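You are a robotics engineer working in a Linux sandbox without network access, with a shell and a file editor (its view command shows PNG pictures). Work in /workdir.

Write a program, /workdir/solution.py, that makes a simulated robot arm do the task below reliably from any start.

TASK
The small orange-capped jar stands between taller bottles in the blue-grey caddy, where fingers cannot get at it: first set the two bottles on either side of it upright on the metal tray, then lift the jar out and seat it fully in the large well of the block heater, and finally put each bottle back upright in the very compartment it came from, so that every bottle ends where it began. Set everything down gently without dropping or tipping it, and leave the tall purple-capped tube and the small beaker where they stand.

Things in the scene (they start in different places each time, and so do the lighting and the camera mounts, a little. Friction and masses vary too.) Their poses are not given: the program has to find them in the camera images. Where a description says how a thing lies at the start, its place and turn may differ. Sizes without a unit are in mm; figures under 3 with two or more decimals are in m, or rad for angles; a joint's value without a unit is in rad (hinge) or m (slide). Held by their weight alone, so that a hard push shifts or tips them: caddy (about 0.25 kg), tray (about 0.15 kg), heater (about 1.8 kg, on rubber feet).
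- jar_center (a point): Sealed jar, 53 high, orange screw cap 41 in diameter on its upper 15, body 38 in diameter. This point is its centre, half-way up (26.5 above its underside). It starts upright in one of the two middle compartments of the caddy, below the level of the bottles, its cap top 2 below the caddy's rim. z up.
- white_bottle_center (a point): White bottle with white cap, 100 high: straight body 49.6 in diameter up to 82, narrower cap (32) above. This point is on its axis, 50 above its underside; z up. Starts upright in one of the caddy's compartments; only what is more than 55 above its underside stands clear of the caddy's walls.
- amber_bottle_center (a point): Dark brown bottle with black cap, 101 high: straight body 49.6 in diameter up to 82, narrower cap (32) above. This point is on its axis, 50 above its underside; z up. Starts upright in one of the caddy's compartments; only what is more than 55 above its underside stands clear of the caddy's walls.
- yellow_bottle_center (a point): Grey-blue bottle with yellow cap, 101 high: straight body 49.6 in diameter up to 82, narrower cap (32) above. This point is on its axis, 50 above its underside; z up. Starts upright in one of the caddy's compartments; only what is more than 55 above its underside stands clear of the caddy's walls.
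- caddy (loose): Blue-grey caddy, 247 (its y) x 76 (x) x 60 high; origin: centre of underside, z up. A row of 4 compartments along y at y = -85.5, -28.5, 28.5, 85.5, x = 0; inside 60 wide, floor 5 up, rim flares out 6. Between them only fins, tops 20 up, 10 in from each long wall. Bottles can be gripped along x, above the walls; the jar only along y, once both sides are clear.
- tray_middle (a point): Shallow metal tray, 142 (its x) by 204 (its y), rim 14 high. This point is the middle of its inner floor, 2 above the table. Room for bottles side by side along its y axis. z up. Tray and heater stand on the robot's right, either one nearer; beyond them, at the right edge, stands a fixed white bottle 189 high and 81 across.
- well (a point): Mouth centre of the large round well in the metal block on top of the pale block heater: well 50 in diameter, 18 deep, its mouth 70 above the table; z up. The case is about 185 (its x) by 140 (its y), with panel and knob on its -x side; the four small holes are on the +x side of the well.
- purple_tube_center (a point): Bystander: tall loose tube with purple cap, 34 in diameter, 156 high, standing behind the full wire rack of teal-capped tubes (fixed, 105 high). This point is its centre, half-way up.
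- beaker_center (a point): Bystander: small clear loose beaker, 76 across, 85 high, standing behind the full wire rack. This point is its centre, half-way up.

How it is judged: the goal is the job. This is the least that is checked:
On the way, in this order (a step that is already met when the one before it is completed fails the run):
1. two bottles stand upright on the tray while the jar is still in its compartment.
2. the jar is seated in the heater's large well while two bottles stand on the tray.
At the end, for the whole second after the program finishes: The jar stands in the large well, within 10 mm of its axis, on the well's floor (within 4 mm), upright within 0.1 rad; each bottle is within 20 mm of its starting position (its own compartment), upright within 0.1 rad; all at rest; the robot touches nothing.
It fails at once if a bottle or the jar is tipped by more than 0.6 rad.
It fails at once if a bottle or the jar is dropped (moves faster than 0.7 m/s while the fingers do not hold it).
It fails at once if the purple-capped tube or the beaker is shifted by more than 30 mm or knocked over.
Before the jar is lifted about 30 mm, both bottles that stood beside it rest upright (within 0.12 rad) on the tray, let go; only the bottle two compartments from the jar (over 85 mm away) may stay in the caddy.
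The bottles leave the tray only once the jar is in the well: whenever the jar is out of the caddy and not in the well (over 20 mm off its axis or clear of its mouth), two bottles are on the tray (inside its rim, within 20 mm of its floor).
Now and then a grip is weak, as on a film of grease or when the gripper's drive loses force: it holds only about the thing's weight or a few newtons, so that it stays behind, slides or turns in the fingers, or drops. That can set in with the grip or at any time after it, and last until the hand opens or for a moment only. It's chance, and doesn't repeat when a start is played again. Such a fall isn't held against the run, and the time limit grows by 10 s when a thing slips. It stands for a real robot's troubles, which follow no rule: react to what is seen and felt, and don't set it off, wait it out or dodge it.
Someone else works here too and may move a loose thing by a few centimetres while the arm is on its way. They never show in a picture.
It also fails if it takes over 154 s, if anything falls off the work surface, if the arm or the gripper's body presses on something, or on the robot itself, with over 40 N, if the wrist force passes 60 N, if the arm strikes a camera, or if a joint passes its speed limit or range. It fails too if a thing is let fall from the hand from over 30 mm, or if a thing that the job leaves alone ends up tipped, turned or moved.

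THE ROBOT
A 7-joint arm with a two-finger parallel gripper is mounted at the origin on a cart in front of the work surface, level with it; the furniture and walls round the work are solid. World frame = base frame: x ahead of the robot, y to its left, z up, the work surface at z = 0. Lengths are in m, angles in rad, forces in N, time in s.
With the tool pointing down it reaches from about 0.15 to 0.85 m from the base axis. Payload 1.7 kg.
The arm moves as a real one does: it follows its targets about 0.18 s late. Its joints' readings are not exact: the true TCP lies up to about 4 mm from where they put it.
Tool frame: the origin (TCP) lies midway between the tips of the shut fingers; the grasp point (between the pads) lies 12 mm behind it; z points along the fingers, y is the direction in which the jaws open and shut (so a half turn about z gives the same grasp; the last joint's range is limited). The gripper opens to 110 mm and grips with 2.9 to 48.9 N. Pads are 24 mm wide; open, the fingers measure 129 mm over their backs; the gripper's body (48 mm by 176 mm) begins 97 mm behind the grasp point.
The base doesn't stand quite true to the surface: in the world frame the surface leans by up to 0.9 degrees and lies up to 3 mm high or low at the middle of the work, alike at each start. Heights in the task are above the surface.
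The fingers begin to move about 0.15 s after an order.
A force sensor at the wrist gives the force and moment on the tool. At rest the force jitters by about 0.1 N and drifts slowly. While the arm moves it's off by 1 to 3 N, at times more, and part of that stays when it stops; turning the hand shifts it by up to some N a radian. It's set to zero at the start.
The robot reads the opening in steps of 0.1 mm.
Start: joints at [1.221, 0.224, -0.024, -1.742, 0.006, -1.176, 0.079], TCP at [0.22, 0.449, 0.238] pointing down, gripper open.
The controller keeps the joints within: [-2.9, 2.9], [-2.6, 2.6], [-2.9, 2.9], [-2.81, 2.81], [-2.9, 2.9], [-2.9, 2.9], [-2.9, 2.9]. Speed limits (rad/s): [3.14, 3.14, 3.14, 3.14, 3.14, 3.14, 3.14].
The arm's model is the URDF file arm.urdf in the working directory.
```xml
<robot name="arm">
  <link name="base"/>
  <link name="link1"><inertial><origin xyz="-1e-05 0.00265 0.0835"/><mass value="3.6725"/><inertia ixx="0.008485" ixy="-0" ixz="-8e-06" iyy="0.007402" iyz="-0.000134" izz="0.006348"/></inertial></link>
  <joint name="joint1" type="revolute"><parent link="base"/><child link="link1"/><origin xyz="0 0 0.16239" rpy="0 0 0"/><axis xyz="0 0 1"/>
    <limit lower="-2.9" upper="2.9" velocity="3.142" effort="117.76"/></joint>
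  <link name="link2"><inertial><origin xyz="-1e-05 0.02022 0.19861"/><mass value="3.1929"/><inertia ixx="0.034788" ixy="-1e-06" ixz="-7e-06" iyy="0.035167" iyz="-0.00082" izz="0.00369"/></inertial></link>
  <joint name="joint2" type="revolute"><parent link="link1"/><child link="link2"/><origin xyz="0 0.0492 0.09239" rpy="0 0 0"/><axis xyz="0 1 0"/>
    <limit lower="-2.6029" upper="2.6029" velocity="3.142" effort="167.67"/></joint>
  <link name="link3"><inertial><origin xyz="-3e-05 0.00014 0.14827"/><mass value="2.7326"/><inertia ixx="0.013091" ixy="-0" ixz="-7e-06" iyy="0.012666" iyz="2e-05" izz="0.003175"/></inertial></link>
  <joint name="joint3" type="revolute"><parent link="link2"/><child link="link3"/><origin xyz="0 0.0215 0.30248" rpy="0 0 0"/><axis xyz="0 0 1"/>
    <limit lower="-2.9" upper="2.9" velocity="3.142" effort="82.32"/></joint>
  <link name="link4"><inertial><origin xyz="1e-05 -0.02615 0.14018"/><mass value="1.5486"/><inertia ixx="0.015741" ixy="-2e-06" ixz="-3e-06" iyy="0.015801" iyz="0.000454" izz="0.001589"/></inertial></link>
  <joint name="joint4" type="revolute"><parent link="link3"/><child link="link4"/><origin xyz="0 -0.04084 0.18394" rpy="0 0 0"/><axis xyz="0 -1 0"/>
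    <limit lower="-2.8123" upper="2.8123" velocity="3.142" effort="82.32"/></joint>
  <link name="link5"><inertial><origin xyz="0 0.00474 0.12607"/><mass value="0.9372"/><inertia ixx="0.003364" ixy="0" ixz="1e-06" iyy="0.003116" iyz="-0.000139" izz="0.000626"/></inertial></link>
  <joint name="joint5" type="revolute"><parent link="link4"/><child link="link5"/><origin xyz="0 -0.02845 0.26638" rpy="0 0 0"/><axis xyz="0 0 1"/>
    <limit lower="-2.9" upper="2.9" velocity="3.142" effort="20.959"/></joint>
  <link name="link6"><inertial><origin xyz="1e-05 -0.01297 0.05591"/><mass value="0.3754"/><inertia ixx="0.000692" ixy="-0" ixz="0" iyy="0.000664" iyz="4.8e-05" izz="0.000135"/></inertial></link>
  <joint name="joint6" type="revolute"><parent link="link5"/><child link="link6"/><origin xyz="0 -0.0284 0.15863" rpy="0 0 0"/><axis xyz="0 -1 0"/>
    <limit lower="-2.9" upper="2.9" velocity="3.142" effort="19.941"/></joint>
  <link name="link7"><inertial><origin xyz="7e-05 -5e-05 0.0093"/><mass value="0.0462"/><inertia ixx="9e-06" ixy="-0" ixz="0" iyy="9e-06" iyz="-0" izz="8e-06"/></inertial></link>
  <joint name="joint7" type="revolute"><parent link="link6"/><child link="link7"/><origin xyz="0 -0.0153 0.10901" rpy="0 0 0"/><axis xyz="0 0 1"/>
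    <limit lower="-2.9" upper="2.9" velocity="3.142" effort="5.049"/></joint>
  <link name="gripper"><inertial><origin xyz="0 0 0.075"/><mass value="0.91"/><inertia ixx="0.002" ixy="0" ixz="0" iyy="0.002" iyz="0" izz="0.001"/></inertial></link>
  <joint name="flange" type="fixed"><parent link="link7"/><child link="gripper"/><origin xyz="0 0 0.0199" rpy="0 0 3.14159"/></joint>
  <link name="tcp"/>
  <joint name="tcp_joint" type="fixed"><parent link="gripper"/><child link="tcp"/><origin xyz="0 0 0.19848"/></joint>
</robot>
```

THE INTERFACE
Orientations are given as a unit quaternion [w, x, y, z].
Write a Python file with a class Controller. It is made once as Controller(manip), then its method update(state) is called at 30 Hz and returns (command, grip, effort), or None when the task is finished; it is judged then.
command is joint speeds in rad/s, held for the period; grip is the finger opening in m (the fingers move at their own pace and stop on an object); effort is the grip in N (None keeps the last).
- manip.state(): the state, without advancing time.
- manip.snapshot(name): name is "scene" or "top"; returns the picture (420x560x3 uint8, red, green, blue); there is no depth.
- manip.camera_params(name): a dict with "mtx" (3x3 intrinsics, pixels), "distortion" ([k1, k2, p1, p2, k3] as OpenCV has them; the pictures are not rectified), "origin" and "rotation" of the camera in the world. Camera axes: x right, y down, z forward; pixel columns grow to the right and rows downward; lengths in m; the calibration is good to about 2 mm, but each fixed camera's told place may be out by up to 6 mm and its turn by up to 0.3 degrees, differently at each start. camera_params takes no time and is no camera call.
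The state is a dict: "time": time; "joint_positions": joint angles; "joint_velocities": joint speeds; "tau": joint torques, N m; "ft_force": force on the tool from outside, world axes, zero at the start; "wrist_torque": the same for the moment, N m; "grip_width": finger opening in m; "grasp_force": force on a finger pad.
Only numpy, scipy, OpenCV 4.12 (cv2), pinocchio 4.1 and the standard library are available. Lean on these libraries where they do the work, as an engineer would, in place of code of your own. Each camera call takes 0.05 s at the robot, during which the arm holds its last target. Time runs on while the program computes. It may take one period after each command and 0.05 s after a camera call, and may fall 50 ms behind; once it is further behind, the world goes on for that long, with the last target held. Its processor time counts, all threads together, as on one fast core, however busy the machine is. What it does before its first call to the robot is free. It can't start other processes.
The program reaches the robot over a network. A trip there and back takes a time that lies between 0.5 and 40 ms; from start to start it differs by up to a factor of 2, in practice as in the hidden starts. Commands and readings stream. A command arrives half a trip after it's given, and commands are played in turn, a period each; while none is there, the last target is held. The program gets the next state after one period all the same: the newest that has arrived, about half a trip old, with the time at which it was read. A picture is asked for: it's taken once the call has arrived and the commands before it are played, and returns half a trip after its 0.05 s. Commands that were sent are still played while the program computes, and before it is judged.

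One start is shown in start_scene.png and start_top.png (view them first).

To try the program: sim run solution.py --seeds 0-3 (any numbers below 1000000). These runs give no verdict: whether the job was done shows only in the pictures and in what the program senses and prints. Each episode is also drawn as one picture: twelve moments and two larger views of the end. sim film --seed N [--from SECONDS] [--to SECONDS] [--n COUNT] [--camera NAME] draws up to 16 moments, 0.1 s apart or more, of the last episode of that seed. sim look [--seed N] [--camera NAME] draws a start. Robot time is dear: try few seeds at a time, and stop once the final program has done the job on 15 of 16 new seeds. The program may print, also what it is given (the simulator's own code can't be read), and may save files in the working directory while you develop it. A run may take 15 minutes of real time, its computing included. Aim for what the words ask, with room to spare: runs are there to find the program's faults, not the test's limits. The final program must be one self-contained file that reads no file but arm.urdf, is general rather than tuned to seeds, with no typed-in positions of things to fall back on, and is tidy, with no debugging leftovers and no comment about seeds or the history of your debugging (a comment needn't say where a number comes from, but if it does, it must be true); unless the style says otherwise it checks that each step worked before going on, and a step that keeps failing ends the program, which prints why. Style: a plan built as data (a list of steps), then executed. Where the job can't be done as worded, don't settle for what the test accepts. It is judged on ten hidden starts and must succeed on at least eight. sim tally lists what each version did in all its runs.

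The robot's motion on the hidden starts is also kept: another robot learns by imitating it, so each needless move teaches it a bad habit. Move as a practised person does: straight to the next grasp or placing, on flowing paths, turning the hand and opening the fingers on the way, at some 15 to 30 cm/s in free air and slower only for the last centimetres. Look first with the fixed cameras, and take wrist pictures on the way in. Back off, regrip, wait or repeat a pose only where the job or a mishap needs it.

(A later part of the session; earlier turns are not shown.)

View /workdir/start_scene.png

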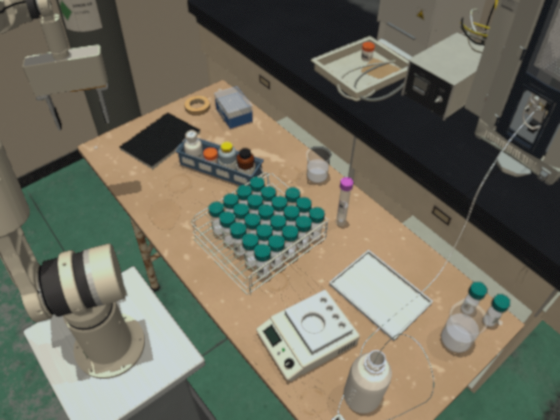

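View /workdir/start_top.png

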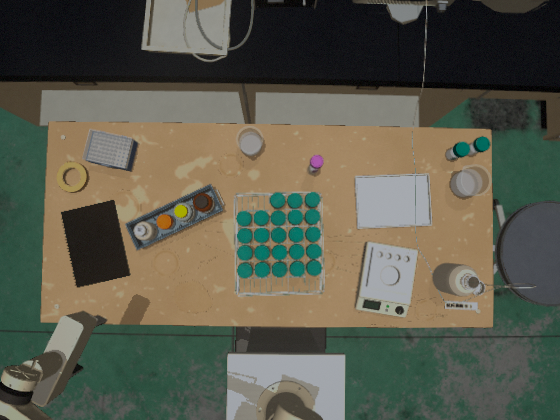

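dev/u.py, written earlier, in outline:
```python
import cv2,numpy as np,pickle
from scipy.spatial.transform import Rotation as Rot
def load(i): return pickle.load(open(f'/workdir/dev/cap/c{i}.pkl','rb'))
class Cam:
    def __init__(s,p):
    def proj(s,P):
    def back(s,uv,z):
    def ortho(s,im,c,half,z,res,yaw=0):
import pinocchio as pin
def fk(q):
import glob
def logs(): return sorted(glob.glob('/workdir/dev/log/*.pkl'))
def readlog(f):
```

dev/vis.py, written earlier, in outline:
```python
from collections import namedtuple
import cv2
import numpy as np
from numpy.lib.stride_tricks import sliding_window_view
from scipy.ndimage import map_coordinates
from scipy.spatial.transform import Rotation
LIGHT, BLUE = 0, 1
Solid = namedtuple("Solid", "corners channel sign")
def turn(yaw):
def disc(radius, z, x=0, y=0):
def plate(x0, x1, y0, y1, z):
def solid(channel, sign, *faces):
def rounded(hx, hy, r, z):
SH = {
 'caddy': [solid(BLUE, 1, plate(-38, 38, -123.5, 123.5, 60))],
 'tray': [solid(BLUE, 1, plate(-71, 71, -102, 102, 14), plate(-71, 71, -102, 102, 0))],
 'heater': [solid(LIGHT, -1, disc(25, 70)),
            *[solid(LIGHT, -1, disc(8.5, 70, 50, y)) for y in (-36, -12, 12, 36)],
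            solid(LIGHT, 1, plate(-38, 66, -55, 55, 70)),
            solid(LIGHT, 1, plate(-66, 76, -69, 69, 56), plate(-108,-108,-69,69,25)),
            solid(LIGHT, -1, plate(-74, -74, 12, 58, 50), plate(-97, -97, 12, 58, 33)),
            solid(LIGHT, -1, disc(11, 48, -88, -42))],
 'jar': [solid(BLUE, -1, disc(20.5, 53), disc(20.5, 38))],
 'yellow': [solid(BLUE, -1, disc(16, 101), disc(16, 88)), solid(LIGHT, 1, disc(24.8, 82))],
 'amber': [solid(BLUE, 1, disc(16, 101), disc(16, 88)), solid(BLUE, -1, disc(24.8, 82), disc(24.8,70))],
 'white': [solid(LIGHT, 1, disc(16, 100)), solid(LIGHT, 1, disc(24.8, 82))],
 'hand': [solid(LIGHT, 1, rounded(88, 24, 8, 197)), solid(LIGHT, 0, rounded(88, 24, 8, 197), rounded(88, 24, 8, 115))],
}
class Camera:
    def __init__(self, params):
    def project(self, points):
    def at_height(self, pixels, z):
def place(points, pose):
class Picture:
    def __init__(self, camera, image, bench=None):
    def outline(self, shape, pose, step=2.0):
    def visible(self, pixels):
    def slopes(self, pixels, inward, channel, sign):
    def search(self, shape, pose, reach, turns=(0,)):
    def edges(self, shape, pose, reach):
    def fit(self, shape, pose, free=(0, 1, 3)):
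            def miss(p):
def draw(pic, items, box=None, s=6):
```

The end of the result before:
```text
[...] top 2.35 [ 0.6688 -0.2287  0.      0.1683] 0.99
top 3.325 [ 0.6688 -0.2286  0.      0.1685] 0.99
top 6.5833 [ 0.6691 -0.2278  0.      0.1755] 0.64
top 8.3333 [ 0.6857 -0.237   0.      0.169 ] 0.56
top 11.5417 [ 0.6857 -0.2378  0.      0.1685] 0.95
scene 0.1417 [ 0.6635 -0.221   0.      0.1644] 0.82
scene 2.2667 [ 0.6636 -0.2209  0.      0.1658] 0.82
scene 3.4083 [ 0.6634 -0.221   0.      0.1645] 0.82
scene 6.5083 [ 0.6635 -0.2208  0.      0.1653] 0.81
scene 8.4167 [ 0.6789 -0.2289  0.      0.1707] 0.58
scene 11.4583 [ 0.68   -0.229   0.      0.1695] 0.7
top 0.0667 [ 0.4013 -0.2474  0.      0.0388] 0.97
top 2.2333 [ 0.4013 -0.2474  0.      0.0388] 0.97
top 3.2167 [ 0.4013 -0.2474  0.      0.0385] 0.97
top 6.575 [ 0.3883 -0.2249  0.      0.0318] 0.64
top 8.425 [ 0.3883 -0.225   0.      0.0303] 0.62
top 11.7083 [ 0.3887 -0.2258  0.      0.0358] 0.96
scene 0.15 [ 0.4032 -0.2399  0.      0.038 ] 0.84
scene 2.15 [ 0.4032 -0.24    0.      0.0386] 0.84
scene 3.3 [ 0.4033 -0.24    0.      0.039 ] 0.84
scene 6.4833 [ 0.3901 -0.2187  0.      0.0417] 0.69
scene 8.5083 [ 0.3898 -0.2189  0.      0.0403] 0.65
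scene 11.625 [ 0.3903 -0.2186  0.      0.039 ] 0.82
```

```bash
cd /workdir/dev; python3 -c "
from u import *
from vis import *
ims=[]
for f in logs():
  L=readlog(f)
  S={c:[(i,s,im) for cc,i,s,im in L['pics'] if cc==c] for c in ('top','scene')}
  tr=L['aim'][S['top'][8][0]][:3]*[1,1,0]+[0,-.03,.05]
  def crop(c,k,p):
    u,v=Camera(L['params'][c]).project(p)[0].astype(int);return cv2.resize(cv2.getRectSubPix(S[c][k][2],(76,76),(float(u),float(v))),None,fx=5,fy=5,interpolation=cv2.INTER_CUBIC)[...,::-1]
  h=lambda k:fk(S['scene'][k][1]['joint_positions'])[0]-[0,0,.02]
  ims+=[crop('top',10,tr),crop('scene',10,tr),crop('scene',7,h(7)),crop('scene',11,h(11)),crop('scene',15,h(15))]
montage(ims,5)
"
```

View /workdir/dev/z.png

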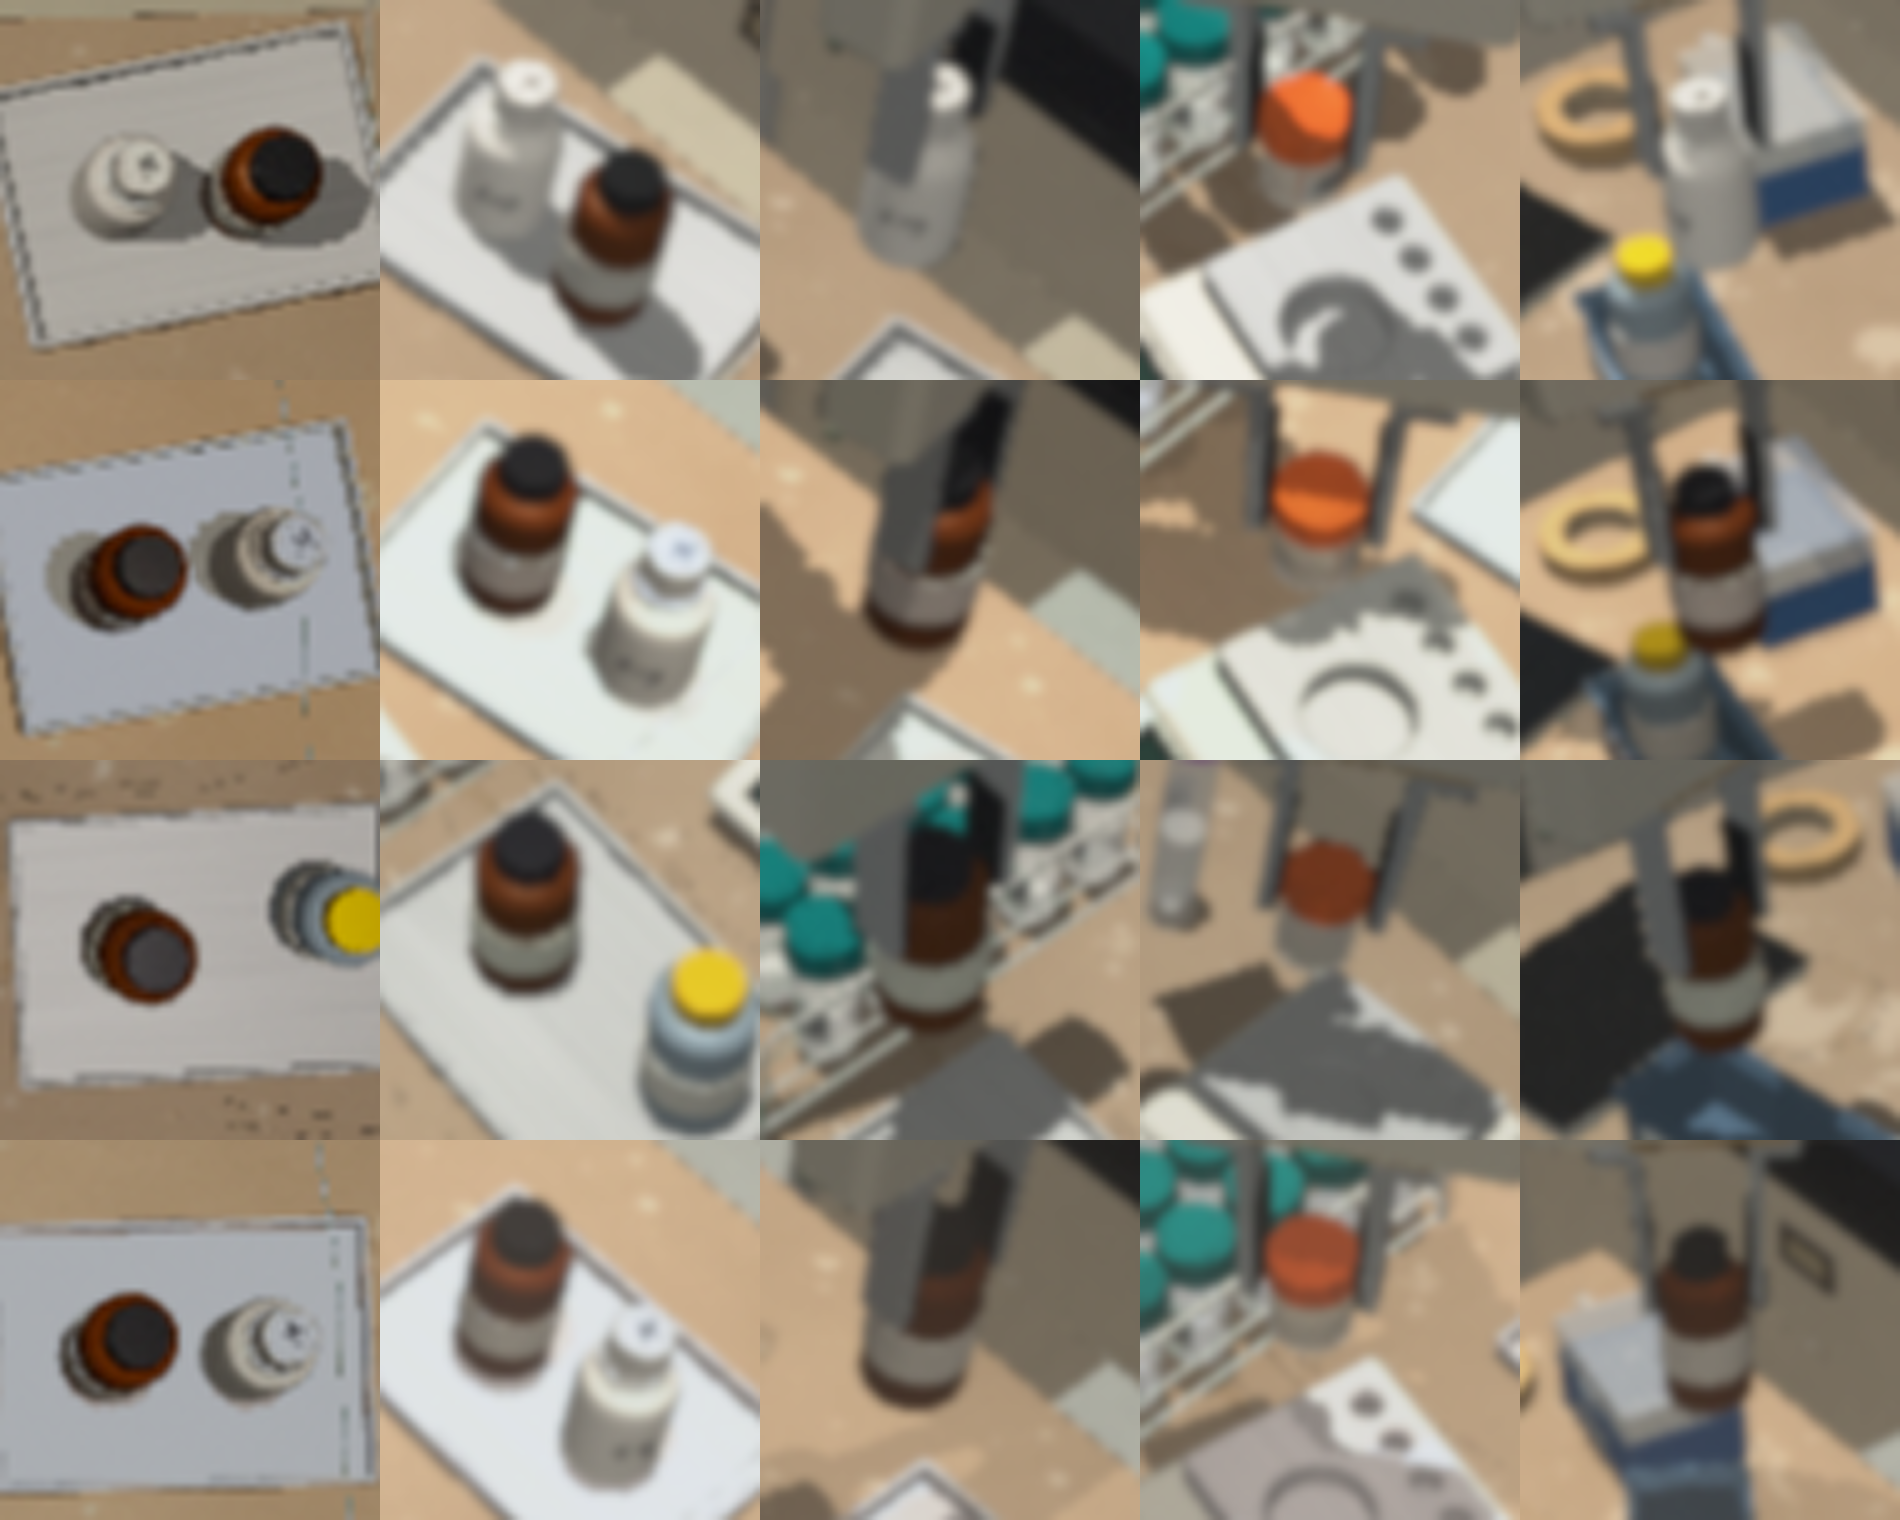

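```bash
cd /workdir/dev; cat > t6.py <<'E'
from vis import *; from u import load; import pickle
RES=pickle.load(open('res.pkl','rb'))
PIC=[]
for i in range(24):
    d=load(i)
    for c in ('top','scene'): PIC.append((Picture(Camera(d[c+'_p']),d[c][0]),RES[i]['heater',c],c))
P=dict(hx=50,hs=12,hr=8.5,b0=-38,b1=66,by=55,c0=-66,c1=76,cy=69,cz=56,f=-108,fz=25,d0=-74,dz0=50,d1=-97,dz1=33,dy0=12,dy1=58,kr=11,kz=48,kx=-88,ky=-42)
def sh(P):
    g=type('o',(),P)
    return [solid(LIGHT, -1, disc(25, 70)),*[solid(LIGHT, -1, disc(g.hr, 70, g.hx, y*g.hs)) for y in (-3, -1, 1, 3)],
            solid(LIGHT, 1, plate(g.b0,g.b1,-g.by,g.by,70)),
            solid(LIGHT, 1, plate(g.c0,g.c1,-g.cy,g.cy,g.cz), plate(g.f,g.f,-g.cy,g.cy,g.fz)),
            solid(LIGHT, -1, plate(g.d0,g.d0,g.dy0,g.dy1,g.dz0), plate(g.d1,g.d1,g.dy0,g.dy1,g.dz1)),
            solid(LIGHT, -1, disc(g.kr,g.kz,g.kx,g.ky))]
part={'h':slice(1,5),'b':slice(5,6),'c':slice(6,7),'f':slice(6,7),'d':slice(7,8),'k':slice(8,9)}
def score(s):
    t=0
    for pic,p,c in PIC:
        pts,inw,ch,sg,_=pic.outline(s,p,1.);t+=np.tanh(pic.slopes(pic.camera.project(place(pts,p))[:,None],inw,ch,sg)/.6).mean()
    return t
for it in range(5):
    PIC=[(pic,pic.fit(sh(P),p)[0],c) for pic,p,c in PIC]
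    for k in P:
        st=(.3 if k in('hs','hr') else 1)*(1.5 if it<2 else .7)
        P[k]+=st*max((-2,-1,0,1,2),key=lambda j:score(sh({**P,k:P[k]+j*st})[part[k[0]]]))
    print({k:round(v,1) for k,v in P.items()})
    for cam in ('top','scene'):
        e=np.array([((pic.fit(sh(P)[:1],p,(0,1))[0]-p)[:3]@turn(p[3]))[:2] for pic,p,c in PIC if c==cam])*1e3;print(cam,e.mean(0).round(2),e.std(0).round(2))
    print('scene-top',np.mean([PIC[i+1][1]-PIC[i][1] for i in range(0,48,2)],0).round(4))
montage([draw(pic,[(sh(P),p)],(110,110),5) for pic,p,c in PIC[:8]],4)
E
python3 t6.py
```

View /workdir/dev/z.png

```text
{'hx': 48.5, 'hs': 12.0, 'hr': 8.1, 'b0': -38.0, 'b1': 69.0, 'by': 55.0, 'c0': -63.0, 'c1': 76.0, 'cy': 67.5, 'cz': 53.0, 'f': -105.0, 'fz': 28.0, 'd0': -74.0, 'dz0': 47.0, 'd1': -95.5, 'dz1': 36.0, 'dy0': 10.5, 'dy1': 55.0, 'kr': 11.0, 'kz': 46.5, 'kx': -88.0, 'ky': -42.0}
top [-1.42 -0.71] [0.89 0.7 ]
scene [-0.93  1.3 ] [0.47 0.67]
scene-top [-0.0021 -0.0031  0.     -0.0004]
{'hx': 48.5, 'hs': 12.0, 'hr': 8.1, 'b0': -38.0, 'b1': 72.0, 'by': 55.0, 'c0': -60.0, 'c1': 76.0, 'cy': 67.5, 'cz': 53.0, 'f': -105.0, 'fz': 29.5, 'd0': -74.0, 'dz0': 45.5, 'd1': -95.5, 'dz1': 37.5, 'dy0': 9.0, 'dy1': 53.5, 'kr': 11.0, 'kz': 46.5, 'kx': -88.0, 'ky': -43.5}
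top [-1.46 -1.  ] [0.89 0.62]
scene [-0.9   0.47] [0.49 0.52]
scene-top [-0.0021 -0.0026  0.     -0.0092]
{'hx': 48.5, 'hs': 12.0, 'hr': 7.8, 'b0': -38.0, 'b1': 72.7, 'by': 55.0, 'c0': -58.6, 'c1': 76.0, 'cy': 67.5, 'cz': 53.0, 'f': -105.0, 'fz': 29.5, 'd0': -74.0, 'dz0': 45.5, 'd1': -96.2, 'dz1': 36.8, 'dy0': 8.3, 'dy1': 52.8, 'kr': 11.0, 'kz': 45.8, 'kx': -88.0, 'ky': -44.2}
top [-1.56 -1.11] [0.93 0.63]
scene [-0.83  0.43] [0.42 0.51]
scene-top [-0.0023 -0.0027  0.     -0.0074]
{'hx': 48.5, 'hs': 12.0, 'hr': 7.8, 'b0': -38.0, 'b1': 73.4, 'by': 55.0, 'c0': -58.6, 'c1': 76.0, 'cy': 67.5, 'cz': 53.0, 'f': -105.0, 'fz': 29.5, 'd0': -74.0, 'dz0': 45.5, 'd1': -96.2, 'dz1': 36.8, 'dy0': 8.3, 'dy1': 52.1, 'kr': 11.0, 'kz': 45.8, 'kx': -87.3, 'ky': -44.2}
top [-1.56 -1.14] [0.97 0.65]
scene [-0.92  0.31] [0.44 0.5 ]
scene-top [-0.0022 -0.0026  0.     -0.0086]
{'hx': 48.5, 'hs': 12.0, 'hr': 7.8, 'b0': -38.0, 'b1': 73.4, 'by': 55.0, 'c0': -58.6, 'c1': 76.0, 'cy': 67.5, 'cz': 53.0, 'f': -105.0, 'fz': 29.5, 'd0': -74.0, 'dz0': 46.2, 'd1': -96.2, 'dz1': 36.8, 'dy0': 7.6, 'dy1': 52.1, 'kr': 11.0, 'kz': 45.1, 'kx': -87.3, 'ky': -44.9}
top [-1.47 -1.13] [0.99 0.62]
scene [-0.91  0.31] [0.42 0.51]
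scene-top [-0.0021 -0.0026  0.     -0.0085]
```

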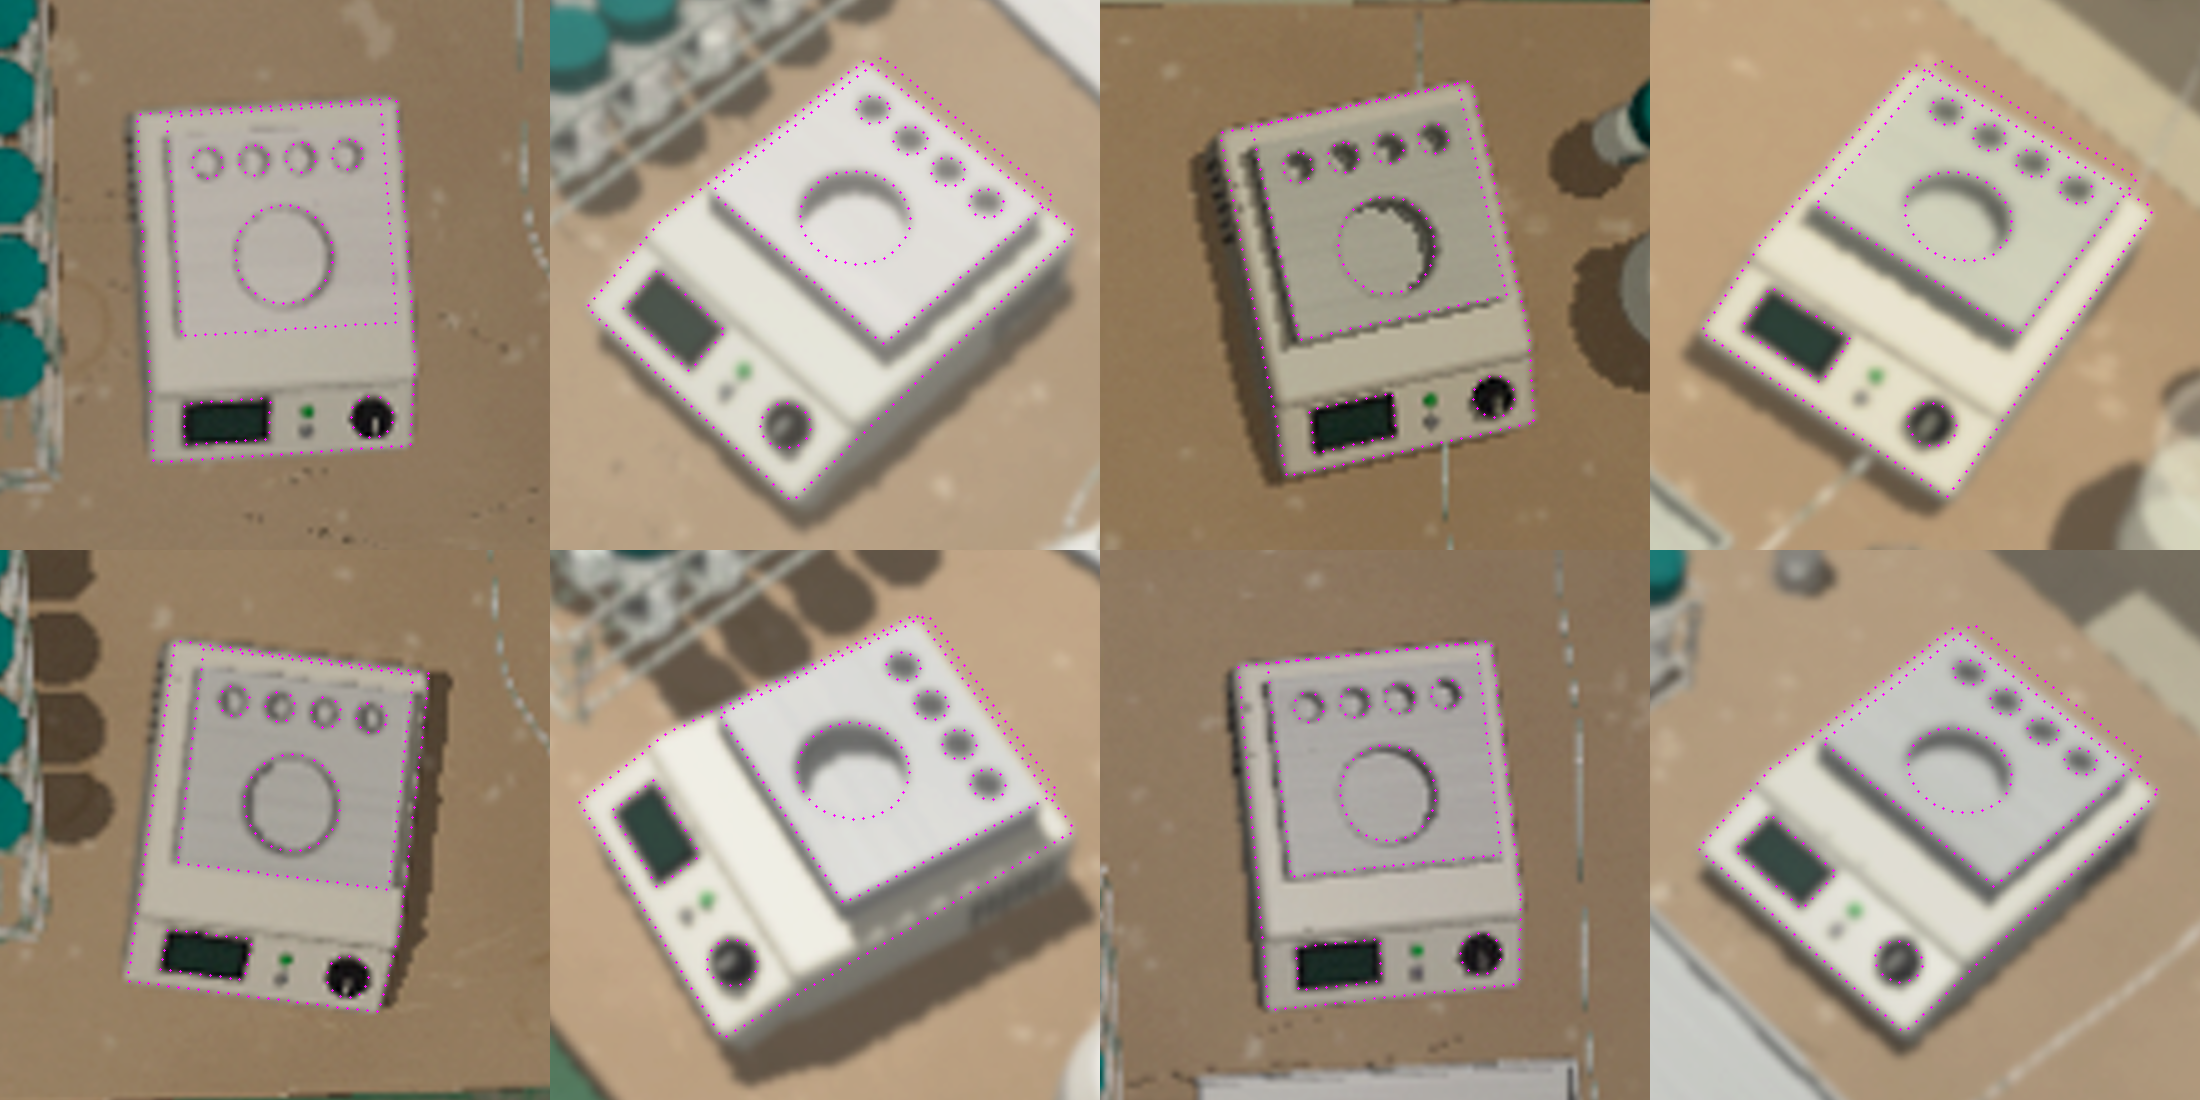

